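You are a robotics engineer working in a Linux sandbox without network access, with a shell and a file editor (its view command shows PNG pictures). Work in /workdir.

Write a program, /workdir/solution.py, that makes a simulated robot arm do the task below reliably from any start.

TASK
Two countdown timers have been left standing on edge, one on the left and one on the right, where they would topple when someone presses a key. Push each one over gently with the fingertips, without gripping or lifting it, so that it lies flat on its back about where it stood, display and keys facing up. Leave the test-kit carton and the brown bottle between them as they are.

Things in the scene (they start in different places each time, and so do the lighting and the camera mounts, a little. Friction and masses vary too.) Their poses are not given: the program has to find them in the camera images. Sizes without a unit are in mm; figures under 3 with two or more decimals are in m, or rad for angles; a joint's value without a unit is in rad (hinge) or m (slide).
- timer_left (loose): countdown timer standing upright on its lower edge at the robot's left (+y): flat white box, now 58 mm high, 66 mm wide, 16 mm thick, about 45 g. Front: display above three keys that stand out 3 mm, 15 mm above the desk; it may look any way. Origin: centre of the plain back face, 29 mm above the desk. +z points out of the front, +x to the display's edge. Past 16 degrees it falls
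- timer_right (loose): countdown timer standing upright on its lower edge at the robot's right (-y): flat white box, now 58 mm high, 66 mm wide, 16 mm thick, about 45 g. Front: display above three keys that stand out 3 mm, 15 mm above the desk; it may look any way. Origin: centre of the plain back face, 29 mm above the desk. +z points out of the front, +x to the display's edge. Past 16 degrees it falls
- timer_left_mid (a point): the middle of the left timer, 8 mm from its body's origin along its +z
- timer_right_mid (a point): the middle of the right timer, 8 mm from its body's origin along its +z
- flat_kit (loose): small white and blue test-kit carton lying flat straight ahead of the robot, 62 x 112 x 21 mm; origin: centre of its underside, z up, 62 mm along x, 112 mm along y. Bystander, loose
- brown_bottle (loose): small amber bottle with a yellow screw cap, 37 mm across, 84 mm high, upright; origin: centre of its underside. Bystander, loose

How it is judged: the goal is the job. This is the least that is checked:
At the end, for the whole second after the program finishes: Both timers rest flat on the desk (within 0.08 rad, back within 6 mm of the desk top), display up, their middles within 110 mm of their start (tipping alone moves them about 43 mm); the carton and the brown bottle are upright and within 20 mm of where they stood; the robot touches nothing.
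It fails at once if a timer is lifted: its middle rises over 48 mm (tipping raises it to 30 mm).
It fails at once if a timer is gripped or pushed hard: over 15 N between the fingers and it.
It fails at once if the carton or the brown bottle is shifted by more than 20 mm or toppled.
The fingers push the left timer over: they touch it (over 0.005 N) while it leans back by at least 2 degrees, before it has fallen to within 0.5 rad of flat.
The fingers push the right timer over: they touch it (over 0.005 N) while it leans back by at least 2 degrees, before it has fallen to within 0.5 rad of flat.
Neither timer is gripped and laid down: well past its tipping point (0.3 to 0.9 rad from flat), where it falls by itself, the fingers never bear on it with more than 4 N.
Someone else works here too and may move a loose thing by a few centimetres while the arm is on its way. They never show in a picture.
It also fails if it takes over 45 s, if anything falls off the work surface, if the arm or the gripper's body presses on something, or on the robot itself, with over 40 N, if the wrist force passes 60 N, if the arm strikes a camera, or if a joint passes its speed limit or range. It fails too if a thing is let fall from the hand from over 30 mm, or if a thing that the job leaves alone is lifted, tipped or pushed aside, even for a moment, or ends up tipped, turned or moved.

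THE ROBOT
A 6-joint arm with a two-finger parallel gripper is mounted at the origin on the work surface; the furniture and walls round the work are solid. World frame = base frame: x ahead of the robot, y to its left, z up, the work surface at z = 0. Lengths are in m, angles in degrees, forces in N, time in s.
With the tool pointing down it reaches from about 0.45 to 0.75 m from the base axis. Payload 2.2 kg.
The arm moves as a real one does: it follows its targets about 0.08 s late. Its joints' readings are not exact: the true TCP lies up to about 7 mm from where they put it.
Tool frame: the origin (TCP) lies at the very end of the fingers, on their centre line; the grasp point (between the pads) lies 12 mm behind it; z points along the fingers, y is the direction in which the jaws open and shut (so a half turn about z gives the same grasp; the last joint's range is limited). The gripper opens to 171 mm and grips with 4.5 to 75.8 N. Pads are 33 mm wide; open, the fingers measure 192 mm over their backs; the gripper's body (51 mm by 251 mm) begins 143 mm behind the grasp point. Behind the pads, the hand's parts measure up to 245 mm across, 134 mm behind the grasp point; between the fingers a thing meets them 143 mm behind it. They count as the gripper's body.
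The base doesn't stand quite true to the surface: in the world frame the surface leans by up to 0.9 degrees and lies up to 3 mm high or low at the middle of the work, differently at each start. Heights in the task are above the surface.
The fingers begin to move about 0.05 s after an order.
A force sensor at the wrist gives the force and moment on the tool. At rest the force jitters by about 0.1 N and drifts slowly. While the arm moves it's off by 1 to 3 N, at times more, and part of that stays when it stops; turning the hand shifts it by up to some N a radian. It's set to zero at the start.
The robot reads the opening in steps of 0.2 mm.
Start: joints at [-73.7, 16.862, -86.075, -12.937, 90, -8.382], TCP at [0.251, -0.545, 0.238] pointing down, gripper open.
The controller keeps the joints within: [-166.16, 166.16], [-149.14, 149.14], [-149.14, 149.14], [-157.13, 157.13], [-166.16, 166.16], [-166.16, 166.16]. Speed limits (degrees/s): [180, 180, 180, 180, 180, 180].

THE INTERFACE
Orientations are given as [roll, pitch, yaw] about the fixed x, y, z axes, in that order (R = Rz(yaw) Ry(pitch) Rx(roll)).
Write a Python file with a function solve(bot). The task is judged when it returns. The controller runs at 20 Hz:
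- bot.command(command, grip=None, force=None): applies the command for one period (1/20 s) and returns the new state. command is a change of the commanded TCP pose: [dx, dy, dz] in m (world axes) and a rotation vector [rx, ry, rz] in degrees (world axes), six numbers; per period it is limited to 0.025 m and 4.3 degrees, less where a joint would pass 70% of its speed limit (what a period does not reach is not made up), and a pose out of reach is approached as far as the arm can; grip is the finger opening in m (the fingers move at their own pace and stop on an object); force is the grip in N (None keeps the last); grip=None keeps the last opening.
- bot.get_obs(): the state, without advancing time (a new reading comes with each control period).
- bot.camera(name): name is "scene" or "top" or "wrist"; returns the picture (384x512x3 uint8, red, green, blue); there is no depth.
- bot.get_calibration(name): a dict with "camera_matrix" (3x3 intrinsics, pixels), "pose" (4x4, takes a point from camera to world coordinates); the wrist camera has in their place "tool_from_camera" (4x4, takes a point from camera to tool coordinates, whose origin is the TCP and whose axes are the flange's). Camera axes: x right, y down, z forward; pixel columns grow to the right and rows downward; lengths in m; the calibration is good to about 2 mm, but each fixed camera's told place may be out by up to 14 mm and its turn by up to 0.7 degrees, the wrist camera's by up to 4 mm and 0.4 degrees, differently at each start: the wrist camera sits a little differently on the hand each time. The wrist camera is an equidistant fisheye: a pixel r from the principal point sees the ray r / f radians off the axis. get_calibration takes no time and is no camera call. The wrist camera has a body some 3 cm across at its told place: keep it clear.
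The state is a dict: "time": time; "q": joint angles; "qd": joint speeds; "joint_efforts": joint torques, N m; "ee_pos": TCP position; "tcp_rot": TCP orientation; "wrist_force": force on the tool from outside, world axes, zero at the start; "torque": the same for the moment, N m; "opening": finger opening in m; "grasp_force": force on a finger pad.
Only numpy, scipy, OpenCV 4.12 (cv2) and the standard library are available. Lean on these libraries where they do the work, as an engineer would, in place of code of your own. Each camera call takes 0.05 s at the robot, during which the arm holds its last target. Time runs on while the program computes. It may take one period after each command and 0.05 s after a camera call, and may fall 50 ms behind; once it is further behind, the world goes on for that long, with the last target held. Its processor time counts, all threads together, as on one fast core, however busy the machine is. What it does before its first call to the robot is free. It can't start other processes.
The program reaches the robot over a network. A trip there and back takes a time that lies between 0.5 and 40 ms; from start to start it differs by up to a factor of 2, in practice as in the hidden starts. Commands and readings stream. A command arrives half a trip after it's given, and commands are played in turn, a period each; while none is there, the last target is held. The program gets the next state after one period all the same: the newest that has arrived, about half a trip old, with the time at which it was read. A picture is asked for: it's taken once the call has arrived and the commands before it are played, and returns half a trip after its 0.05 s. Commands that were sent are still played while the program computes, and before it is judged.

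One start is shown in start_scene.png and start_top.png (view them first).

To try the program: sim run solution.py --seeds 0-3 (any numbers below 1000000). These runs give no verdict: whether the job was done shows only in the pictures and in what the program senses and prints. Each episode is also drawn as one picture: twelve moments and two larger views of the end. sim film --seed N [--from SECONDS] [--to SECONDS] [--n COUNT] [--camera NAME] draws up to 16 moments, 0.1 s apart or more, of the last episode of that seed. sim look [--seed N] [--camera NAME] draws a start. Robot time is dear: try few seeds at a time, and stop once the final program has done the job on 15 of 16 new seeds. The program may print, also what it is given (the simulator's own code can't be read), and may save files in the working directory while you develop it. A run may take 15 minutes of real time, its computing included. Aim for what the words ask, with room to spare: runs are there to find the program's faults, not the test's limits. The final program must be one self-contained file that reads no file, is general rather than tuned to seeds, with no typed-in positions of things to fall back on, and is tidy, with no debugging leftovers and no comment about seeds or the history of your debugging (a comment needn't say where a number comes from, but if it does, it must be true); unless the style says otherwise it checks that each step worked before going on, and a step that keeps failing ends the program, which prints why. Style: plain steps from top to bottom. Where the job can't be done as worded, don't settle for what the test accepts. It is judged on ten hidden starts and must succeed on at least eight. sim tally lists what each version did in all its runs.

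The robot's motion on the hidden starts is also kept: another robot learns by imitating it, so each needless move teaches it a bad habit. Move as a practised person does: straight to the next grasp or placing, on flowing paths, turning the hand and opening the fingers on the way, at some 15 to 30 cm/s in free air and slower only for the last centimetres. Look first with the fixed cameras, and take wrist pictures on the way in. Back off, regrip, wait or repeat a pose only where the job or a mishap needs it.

View /workdir/start_scene.png

View /workdir/start_top.png

```bash
cd /workdir; ls -la; sim --help; sim run --help; sim look --help; sim film --help; python3 --version; nproc
```

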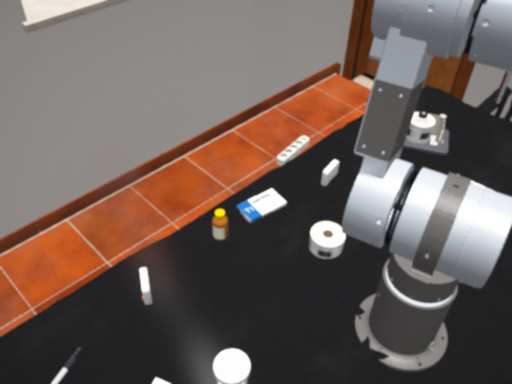

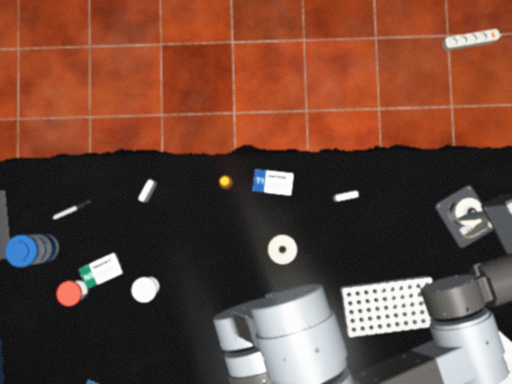

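```text
total 604
drwxr-xr-x  3 agent agent   4096 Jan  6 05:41 .
drwxr-xr-x 23 root  root    4096 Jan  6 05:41 ..
drwxr-xr-x  2 agent agent   4096 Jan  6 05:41 pics
-rw-r--r--  1 agent agent 272558 Jan  1  1970 start_scene.png
-rw-r--r--  1 agent agent 328648 Jan  1  1970 start_top.png
usage: sim [-h] {run,look,film,tally} ...

positional arguments:
  {run,look,film,tally}

options:
  -h, --help            show this help message and exit
usage: sim run [-h] [--seeds SEEDS] [--film] program

positional arguments:
  program

options:
  -h, --help     show this help message and exit
  --seeds SEEDS
  --film
usage: sim look [-h] [--seed SEED] [--camera CAMERA]

options:
  -h, --help       show this help message and exit
  --seed SEED
  --camera CAMERA
usage: sim film [-h] [--seed SEED] [--from START] [--to STOP] [--n N]
                [--camera CAMERA]

options:
  -h, --help       show this help message and exit
  --seed SEED
  --from START
  --to STOP
  --n N
  --camera CAMERA
Python 3.13.15
4
```

```bash
cd /workdir; for s in 0 1 2 3 4 5; do for c in scene top wrist; do sim look --seed $s --camera $c; done; done; ls -la . pics; sim tally
```

```text
picture: /workdir/pics/look_1.png
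picture: /workdir/pics/look_2.png
picture: /workdir/pics/look_3.png
picture: /workdir/pics/look_4.png
picture: /workdir/pics/look_5.png
picture: /workdir/pics/look_6.png
picture: /workdir/pics/look_7.png
picture: /workdir/pics/look_8.png
picture: /workdir/pics/look_9.png
picture: /workdir/pics/look_10.png
picture: /workdir/pics/look_11.png
picture: /workdir/pics/look_12.png
picture: /workdir/pics/look_13.png
picture: /workdir/pics/look_14.png
picture: /workdir/pics/look_15.png
picture: /workdir/pics/look_16.png
picture: /workdir/pics/look_17.png
picture: /workdir/pics/look_18.png
.:
total 604
drwxr-xr-x  3 agent agent   4096 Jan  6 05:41 .
drwxr-xr-x 23 root  root    4096 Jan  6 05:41 ..
drwxr-xr-x  2 agent agent   4096 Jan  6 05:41 pics
-rw-r--r--  1 agent agent 272558 Jan  1  1970 start_scene.png
-rw-r--r--  1 agent agent 328648 Jan  1  1970 start_top.png

pics:
total 5184
drwxr-xr-x 2 agent agent   4096 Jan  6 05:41 .
drwxr-xr-x 3 agent agent   4096 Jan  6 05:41 ..
-rw-r--r-- 1 agent agent 265138 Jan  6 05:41 look_1.png
-rw-r--r-- 1 agent agent 270084 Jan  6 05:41 look_10.png
-rw-r--r-- 1 agent agent 325987 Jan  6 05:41 look_11.png
-rw-r--r-- 1 agent agent 277451 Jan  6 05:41 look_12.png
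-rw-r--r-- 1 agent agent 275607 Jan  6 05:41 look_13.png
-rw-r--r-- 1 agent agent 330841 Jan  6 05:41 look_14.png
-rw-r--r-- 1 agent agent 274868 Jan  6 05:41 look_15.png
-rw-r--r-- 1 agent agent 277352 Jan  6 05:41 look_16.png
-rw-r--r-- 1 agent agent 333457 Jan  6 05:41 look_17.png
-rw-r--r-- 1 agent agent 277646 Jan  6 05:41 look_18.png
-rw-r--r-- 1 agent agent 322199 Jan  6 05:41 look_2.png
-rw-r--r-- 1 agent agent 277374 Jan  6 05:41 look_3.png
-rw-r--r-- 1 agent agent 270070 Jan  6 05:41 look_4.png
-rw-r--r-- 1 agent agent 324780 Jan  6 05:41 look_5.png
-rw-r--r-- 1 agent agent 276331 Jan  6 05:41 look_6.png
-rw-r--r-- 1 agent agent 276127 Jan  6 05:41 look_7.png
-rw-r--r-- 1 agent agent 328578 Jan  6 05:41 look_8.png
-rw-r--r-- 1 agent agent 283381 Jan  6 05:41 look_9.png
no runs yet
```

```bash
cd /workdir; mkdir -p dev; cat > dev/mont.py <<'E'
import cv2,sys,numpy as np
out=sys.argv[1]; cols=int(sys.argv[2]); sc=float(sys.argv[3])
ims=[cv2.resize(cv2.imread(f),None,fx=sc,fy=sc,interpolation=cv2.INTER_CUBIC) for f in sys.argv[4:]]
while len(ims)%cols: ims.append(np.zeros_like(ims[0]))
cv2.imwrite(out,np.vstack([np.hstack(ims[i:i+cols]) for i in range(0,len(ims),cols)]))
E
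python3 dev/mont.py dev/m1.png 3 1 pics/look_{1..9}.png; python3 dev/mont.py dev/m2.png 3 1 pics/look_{10..18}.png
```

View /workdir/dev/m1.png

View /workdir/dev/m2.png

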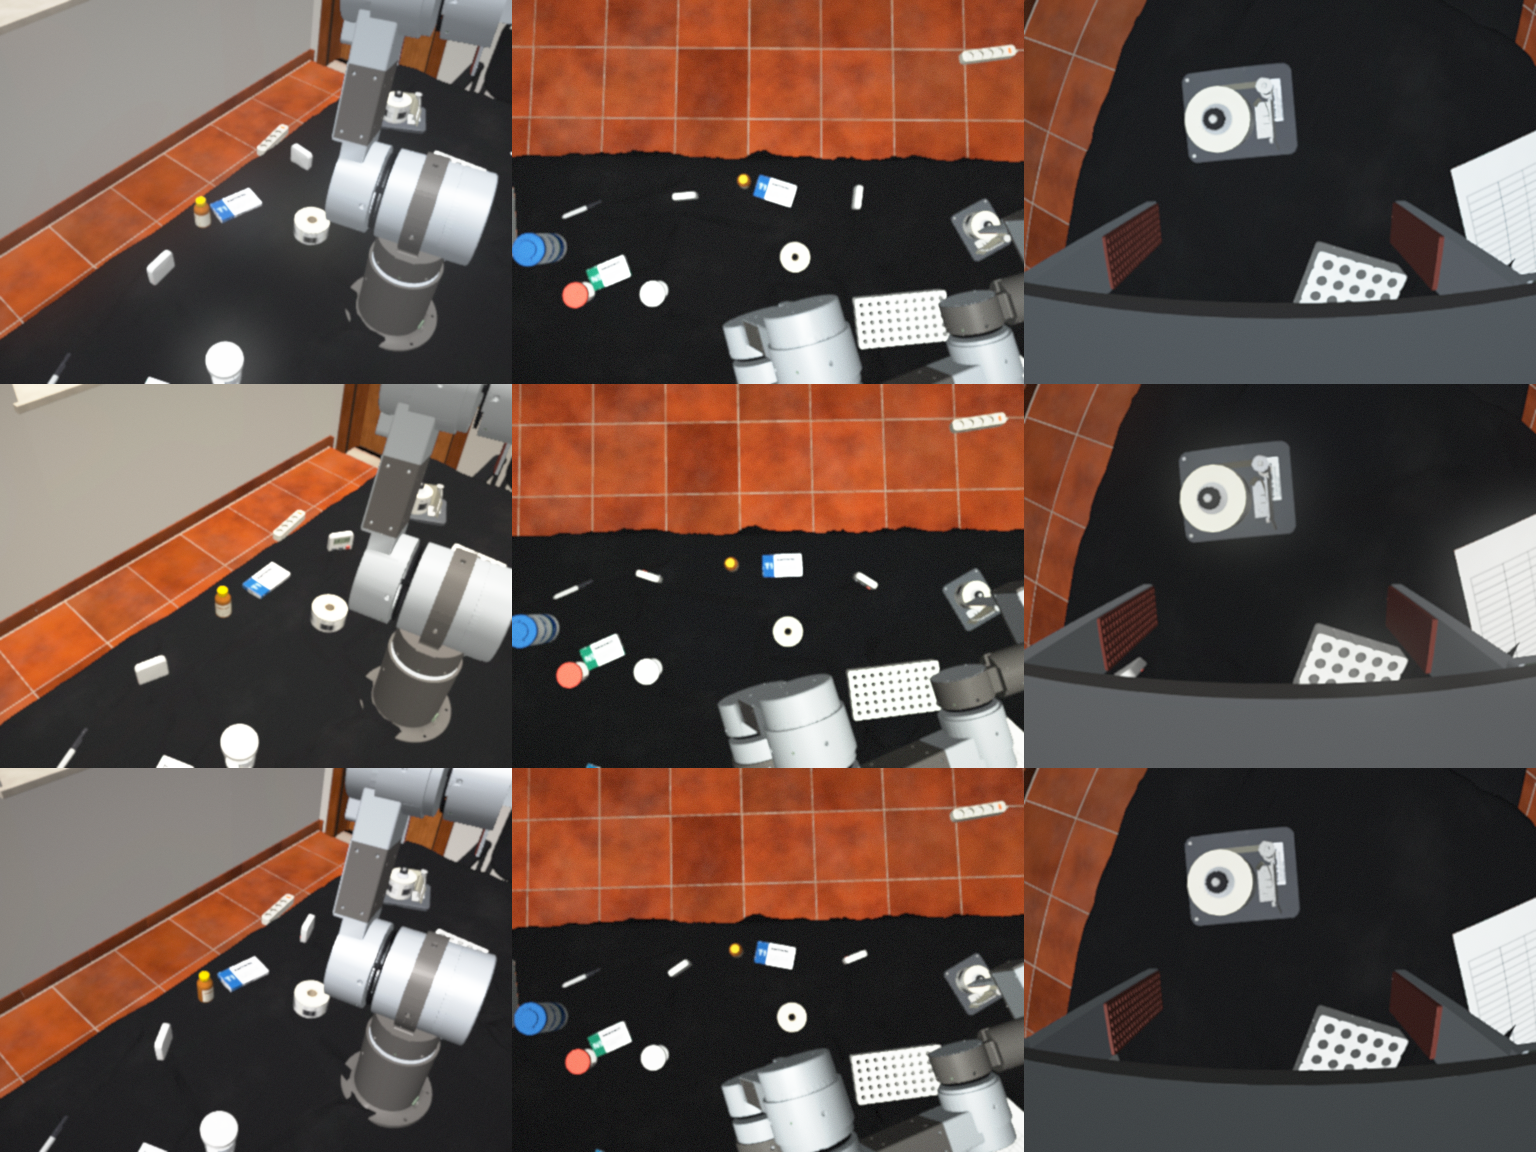

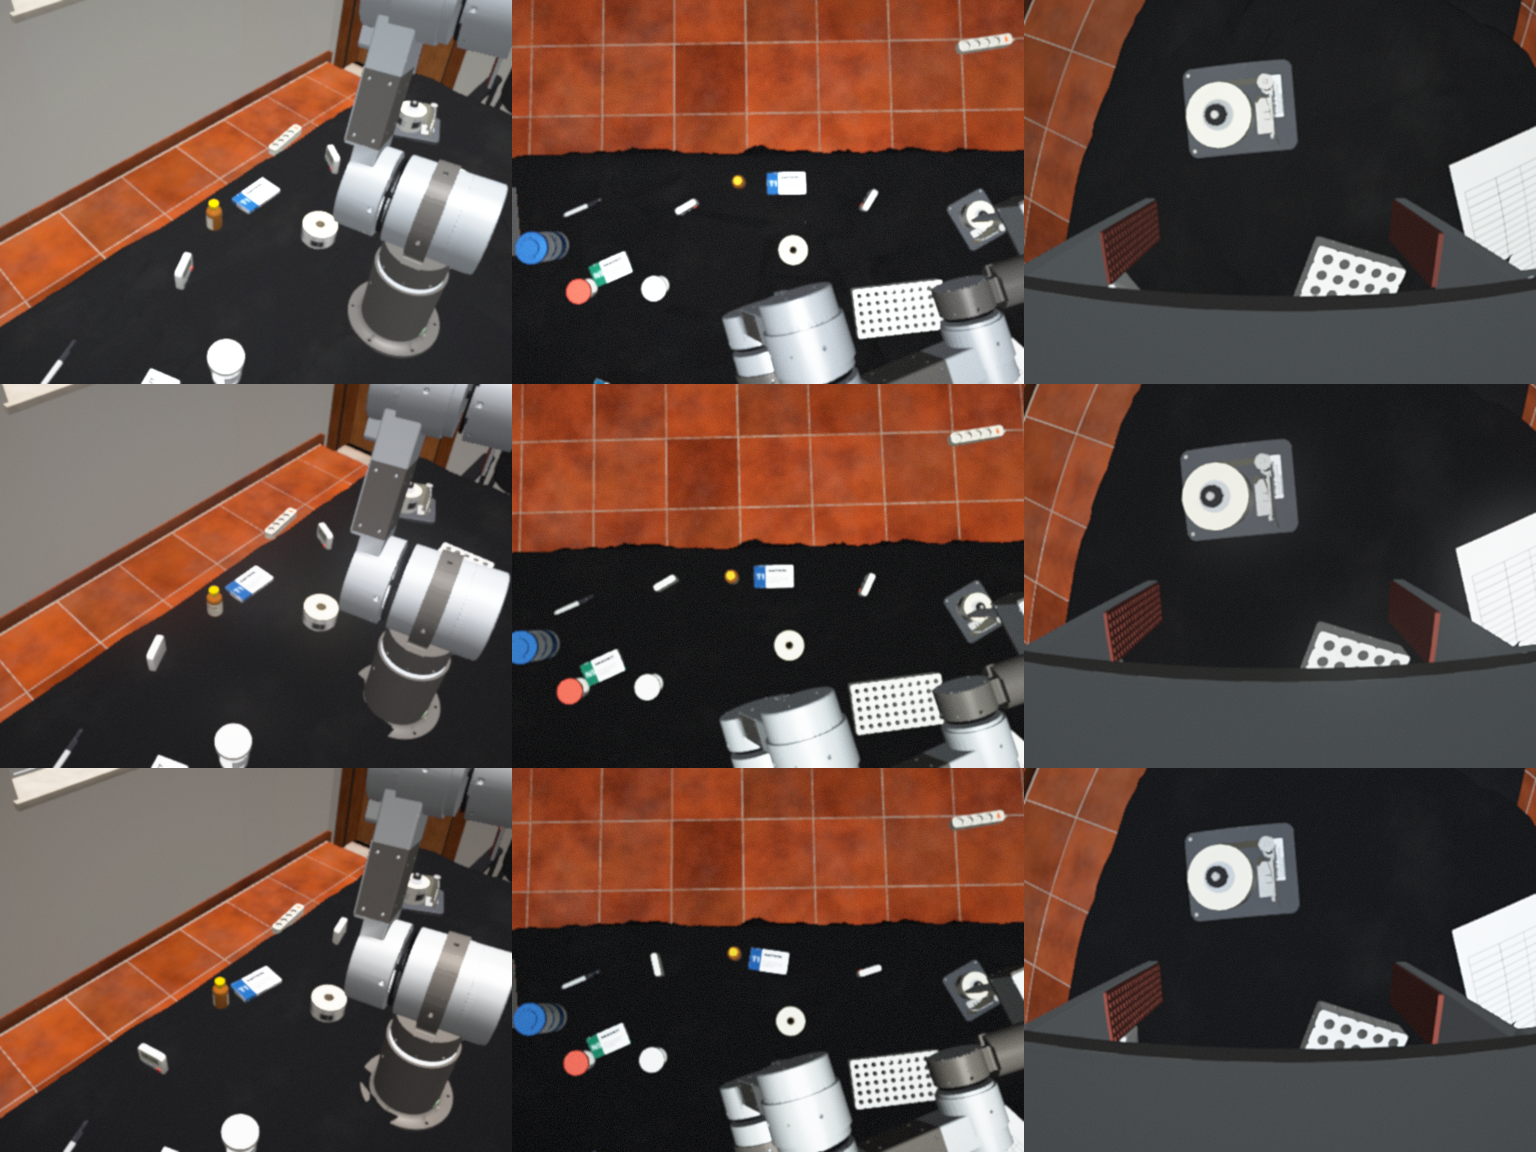

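```bash
cd /workdir; cat > dev/probe0.py <<'E'
import numpy as np, cv2, pickle
def solve(bot):
    np.set_printoptions(precision=4,suppress=True)
    print(bot.get_obs())
    d={}
    for n in ("scene","top","wrist"):
        c=bot.get_calibration(n); print(n,c)
        d[n]=(c,bot.camera(n))
    d['obs']=bot.get_obs()
    pickle.dump(d,open('dev/p0.pkl','wb'))
E
sim run dev/probe0.py --seeds 0; ls dev pics
```

```text
seed 0: ran (1.49 s)
  peaks (forces smoothed over 0.04 s; joint_speed as a share of its limit): {'wrist_N': 0.1, 'joint_speed': 0.0}
  printed:
    {'time': 0.0, 'q': array([-73.6987,  17.3106, -86.0809, -12.6222,  90.009 ,  -8.3829]), 'qd': array([-0.1421, -0.0103,  0.0304, -0.0225, -0.1481,  0.0026]), 'joint_efforts': array([ -0.2319, -43.4415,  30.3654,  -6.3013,  -0.0619,   0.0104]), 'ee_pos': array([ 0.2499, -0.5428,  0.2326]), 'tcp_rot': array([-179.8789,    0.7599,  -65.3151]), 'wrist_force': array([0., 0., 0.]), 'torque': array([-0.0001, -0.001 ,  0.0006]), 'grasp_force': 0.0, 'opening': 0.171424}
    scene {'camera_matrix': array([[508.3308,   0.    , 246.79  ],
           [  0.    , 508.3308, 198.0283],
           [  0.    ,   0.    ,   1.    ]]), 'pose': array([[-0.743 , -0.4647,  0.4817, -0.1914],
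           [-0.6689,  0.5426, -0.5081,  0.6038],
           [-0.0253, -0.6997, -0.714 ,  0.9222],
           [ 0.    ,  0.    ,  0.    ,  1.    ]])}
    top {'camera_matrix': array([[464.9956,   0.    , 256.2959],
           [  0.    , 464.9956, 191.126 ],
           [  0.    ,   0.    ,   1.    ]]), 'pose': array([[-0.003 , -0.9967,  0.0806,  0.3345],
           [-1.    ,  0.0036,  0.007 ,  0.0061],
           [-0.0073, -0.0806, -0.9967,  1.3671],
           [ 0.    ,  0.    ,  0.    ,  1.    ]])}
    wrist {'camera_matrix': array([[343.8567,   0.    , 262.8178],
           [  0.    , 343.8567, 191.5709],
           [  0.    ,   0.    ,   1.    ]]), 'tool_from_camera': array([[-0.0005, -0.9828, -0.1845,  0.0669],
           [ 1.    , -0.0003, -0.0007,  0.0084],
           [ 0.0007, -0.1845,  0.9828, -0.2381],
           [ 0.    ,  0.    ,  0.    ,  1.    ]])}
1 run
dev:
m1.png
m2.png
mont.py
p0.pkl
probe0.py

pics:
look_1.png
look_10.png
look_11.png
look_12.png
look_13.png
look_14.png
look_15.png
look_16.png
look_17.png
look_18.png
look_2.png
look_3.png
look_4.png
look_5.png
look_6.png
look_7.png
look_8.png
look_9.png
```

```bash
cd /workdir; cat > dev/z.py <<'E'
import cv2,numpy as np
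sc=[[(160,267),(301,156)],[(151,285),(341,157)],[(163,273),(307,160)],[(184,270),(332,158)],[(156,268),(325,151)],[(152,290),(340,162)]]
tp=[[(172,196),(346,197)],[(137,192),(354,197)],[(167,200),(343,189)],[(174,207),(358,200)],[(153,198),(355,200)],[(145,196),(357,202)]]
rows=[[],[],[],[]]
for s in range(6):
    a=cv2.imread(f'pics/look_{3*s+1}.png');b=cv2.imread(f'pics/look_{3*s+2}.png')
    for k in range(2):
        for j,(im,p) in enumerate(((a,sc[s][k]),(b,tp[s][k]))):
            rows[2*k+j].append(cv2.resize(im[p[1]-25:p[1]+25,p[0]-25:p[0]+25],None,fx=5,fy=5,interpolation=cv2.INTER_CUBIC))
cv2.imwrite('dev/z.png',np.vstack([np.hstack(r) for r in rows]))
E
python3 dev/z.py
```

View /workdir/dev/z.png

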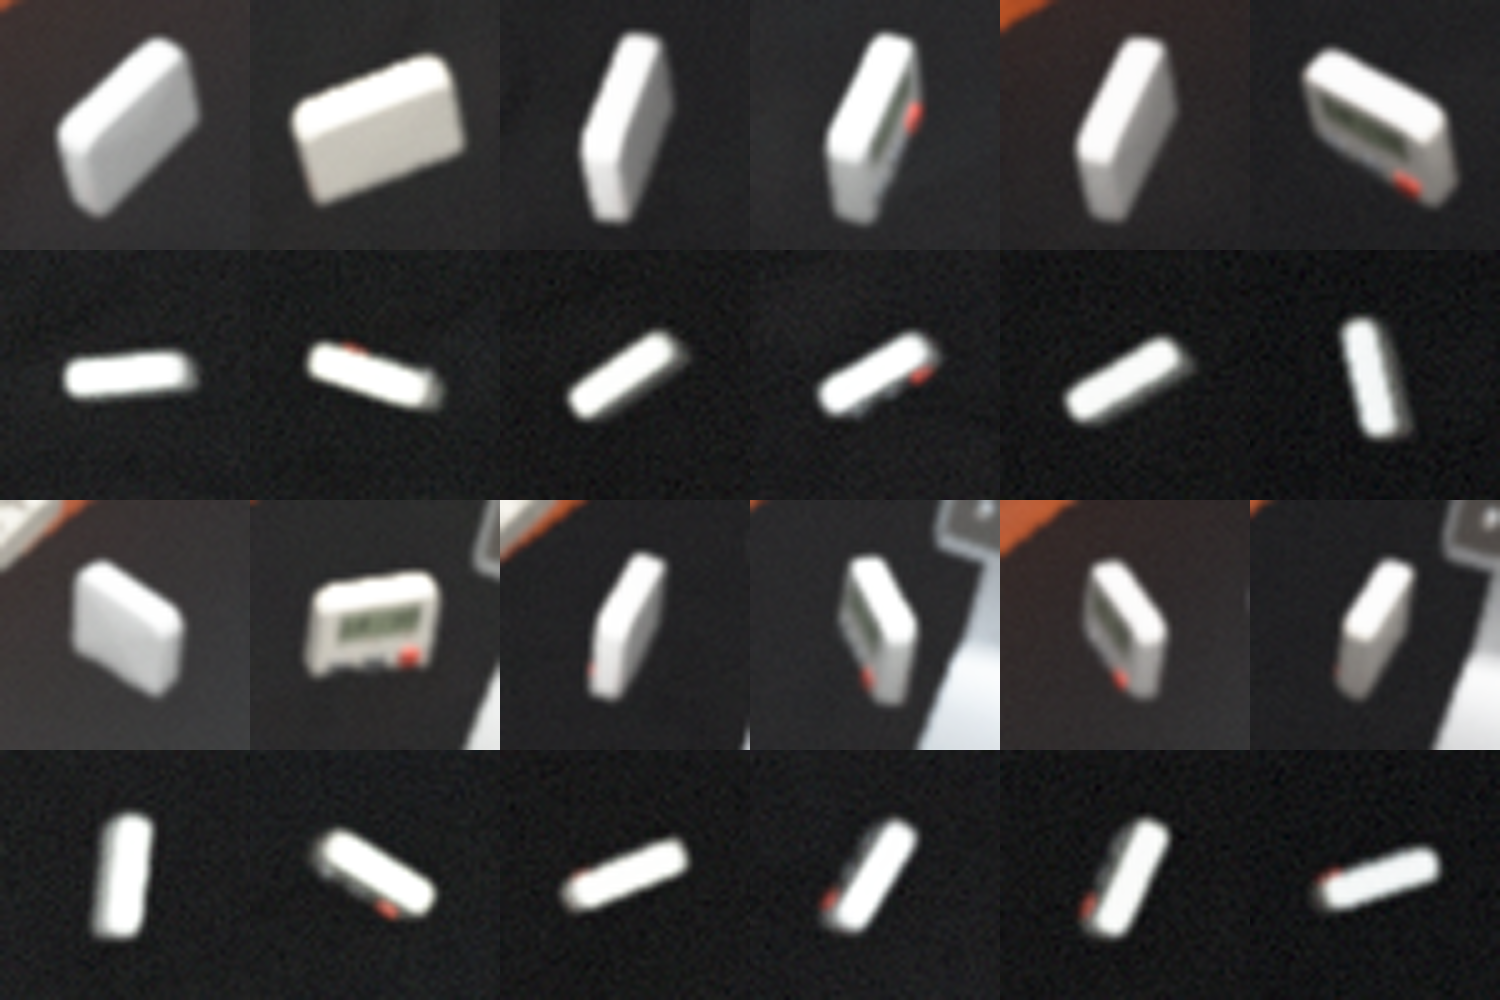

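```bash
cd /workdir; cat > dev/probe1.py <<'E'
import numpy as np, cv2, pickle, time
from scipy.spatial.transform import Rotation as Ro
def solve(bot):
    np.set_printoptions(precision=4,suppress=True)
    D=dict(cal={n:bot.get_calibration(n) for n in ("scene","top","wrist")},log=[],pics=[])
    def pic(n,tag):
        a=bot.get_obs(); im=bot.camera(n); b=bot.get_obs()
        D['pics'].append(dict(n=n,tag=tag,im=im,a=a,b=b,i=len(D['log']))); return im
    top=pic('top','s'); pic('scene','s')
    K=D['cal']['top']['camera_matrix'];T=D['cal']['top']['pose']
    def find(px):
        n,l,st,c=cv2.connectedComponentsWithStats((top.min(2)>170).astype(np.uint8))
        i=1+np.argmin(np.linalg.norm(c[1:]-px,axis=1)); v,u=np.nonzero(l==i)
        r=np.c_[u,v,np.ones(len(u))]@np.linalg.inv(K).T@T[:3,:3].T
        P=T[:3,3]+r*((0.058-T[2,3])/r[:,2])[:,None]
        w,V=np.linalg.eigh(np.cov(P[:,:2].T)); return P.mean(0)[:2],V[:,0]
    o=bot.get_obs(); S=dict(p=o['ee_pos'].copy(),R=Ro.from_euler('xyz',o['tcp_rot'],degrees=True))
    def go(p,yaw,T,shots=(),hold=0):
        p0,R0=S['p'],S['R']; R1=Ro.from_euler('xyz',[180,0,yaw],degrees=True); rv=(R1*R0.inv()).as_rotvec()
        n=int(T*20)
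        for i in range(1,n+1+hold):
            s=min(i/n,1); s=s*s*(3-2*s); q=p0+(np.array(p)-p0)*s; R=Ro.from_rotvec(rv*s)*R0
            o=bot.command(np.r_[q-S['p'],(R*S['R'].inv()).as_rotvec(degrees=True)],grip=0.0,force=10)
            S['p'],S['R']=q,R; D['log'].append(dict(o,cmd=q))
            if i in shots: pic('wrist','move')
        print(np.array(p),yaw,o['ee_pos'],o['tcp_rot'],o['q'],o['opening'])
    c,n=find((354,197)); n=n if n[0]<0 else -n
    print(c,n)
    yaw=np.degrees(np.arctan2(-n[1],-n[0]))   # push along +x
    go([*(c+0.05*n),0.13],yaw,2.0,(10,20,26,32),6); pic('wrist','rest')
    go([*(c+0.04*n),0.08],yaw,0.6,(),6); pic('wrist','rest'); pic('scene','x'); pic('top','x')
    go([*(c+0.035*n),0.08],yaw+90,1.8,(),6); pic('wrist','rest'); pic('scene','x')
    go([*(c+0.035*n),0.046],yaw+90,0.6,(),4); pic('wrist','rest'); pic('scene','x')
    go([*(c-0.007*n),0.046],yaw+90,1.2,(),8); pic('wrist','rest')
    go([*(c-0.007*n),0.13],yaw+90,0.7,(),6); pic('wrist','rest'); pic('top','x'); pic('scene','x')
    c,n=find((137,192)); n=n if n[0]>0 else -n
    print(c,n)
    yaw=np.degrees(np.arctan2(-n[1],-n[0]))%360-90
    go([*(c+0.035*n),0.13],yaw,3.0,(30,36,42,48,54),6); pic('wrist','rest')
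    go([*(c+0.035*n),0.08],yaw,0.6,(),6); pic('wrist','rest'); pic('scene','x')
    go([*(c+0.035*n),0.046],yaw,0.6,(),4); pic('wrist','rest'); pic('scene','x')
    go([*(c-0.007*n),0.046],yaw,1.2,(),8); pic('wrist','rest')
    go([*(c-0.007*n),0.13],yaw,0.7,(),6); pic('wrist','rest'); pic('top','x'); pic('scene','x')
    pickle.dump(D,open('dev/p1.pkl','wb'))
E
sim run dev/probe1.py --seeds 1; ls -t pics | head -3
```

```text
seed 1: ran (19.74 s)
  peaks (forces smoothed over 0.04 s; joint_speed as a share of its limit): {'wrist_N': 6.59, 'joint_speed': 0.42}
  printed:
    [ 0.3804 -0.2645] [-0.8435  0.5371]
    [ 0.3382 -0.2376  0.13  ] -32.489706169804535 [ 0.3401 -0.2439  0.1409] [179.7844  -1.3333 -32.4836] [ -47.8132   -8.5317 -136.6354  -39.4466   90.1446  -15.3254] 0.000528
    [ 0.3467 -0.243   0.08  ] -32.489706169804535 [ 0.3488 -0.2495  0.0913] [179.7787  -1.3933 -32.4889] [ -47.4492    3.2147 -140.0245  -54.6424   90.1459  -14.9559] 0.000528
    [ 0.3509 -0.2457  0.08  ] 57.510293830195465 [ 0.3527 -0.2514  0.0907] [179.7973  -1.3031  57.5404] [ -48.1107    3.9821 -137.3948  -51.2206   91.3094 -105.6506] 0.000528
    [ 0.3509 -0.2457  0.046 ] 57.510293830195465 [ 0.3527 -0.2519  0.0565] [179.8264  -1.3076  57.5044] [ -48.1514   11.8747 -139.6681  -61.3571   91.3059 -105.6559] 0.000528
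    [ 0.3863 -0.2683  0.046 ] 57.510293830195465 [ 0.388  -0.2741  0.0565] [179.822   -1.3105  57.5183] [ -46.7431   17.3748 -131.1451  -58.3696   91.314  -104.2611] 0.000528
    [ 0.3863 -0.2683  0.13  ] 57.510293830195465 [ 0.3877 -0.2737  0.14  ] [179.8879  -1.3332  57.5251] [ -46.7349    2.9459 -124.6181  -37.3442   91.3197 -104.2613] 0.000528
    [0.4039 0.3455] [ 0.9491 -0.3151]
    [0.4371 0.3345 0.13  ] 71.63321446229617 [0.4387 0.3282 0.1402] [179.8283  -1.2578  71.6289] [  27.1738   14.8045 -111.4079  -37.2305   90.7583  -44.4465] 0.000528
    [0.4371 0.3345 0.08  ] 71.63321446229617 [0.4391 0.3286 0.0909] [179.7831  -1.3272  71.6351] [  27.1793   21.3373 -115.138   -47.5746   90.7747  -44.4459] 0.000528
    [0.4371 0.3345 0.046 ] 71.63321446229617 [0.4389 0.3286 0.0564] [179.8123  -1.3027  71.6421] [  27.1864   26.6614 -116.7749  -54.4977   90.7783  -44.4463] 0.000528
    [0.3972 0.3477 0.046 ] 71.63321446229617 [0.3991 0.3418 0.0568] [179.7928  -1.3116  71.6389] [  30.562    23.8037 -121.8981  -56.8267   90.7055  -41.0676] 0.000528
    [0.3972 0.3477 0.13  ] 71.63321446229617 [0.3985 0.3413 0.14  ] [179.8548  -1.2388  71.6343] [  30.5586   11.0838 -116.3434  -38.4566   90.7045  -41.0678] 0.000528
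seed 1 drawn, picture: /workdir/pics/film_2_1.png
1 run
film_2_1.png
look_18.png
look_17.png
```

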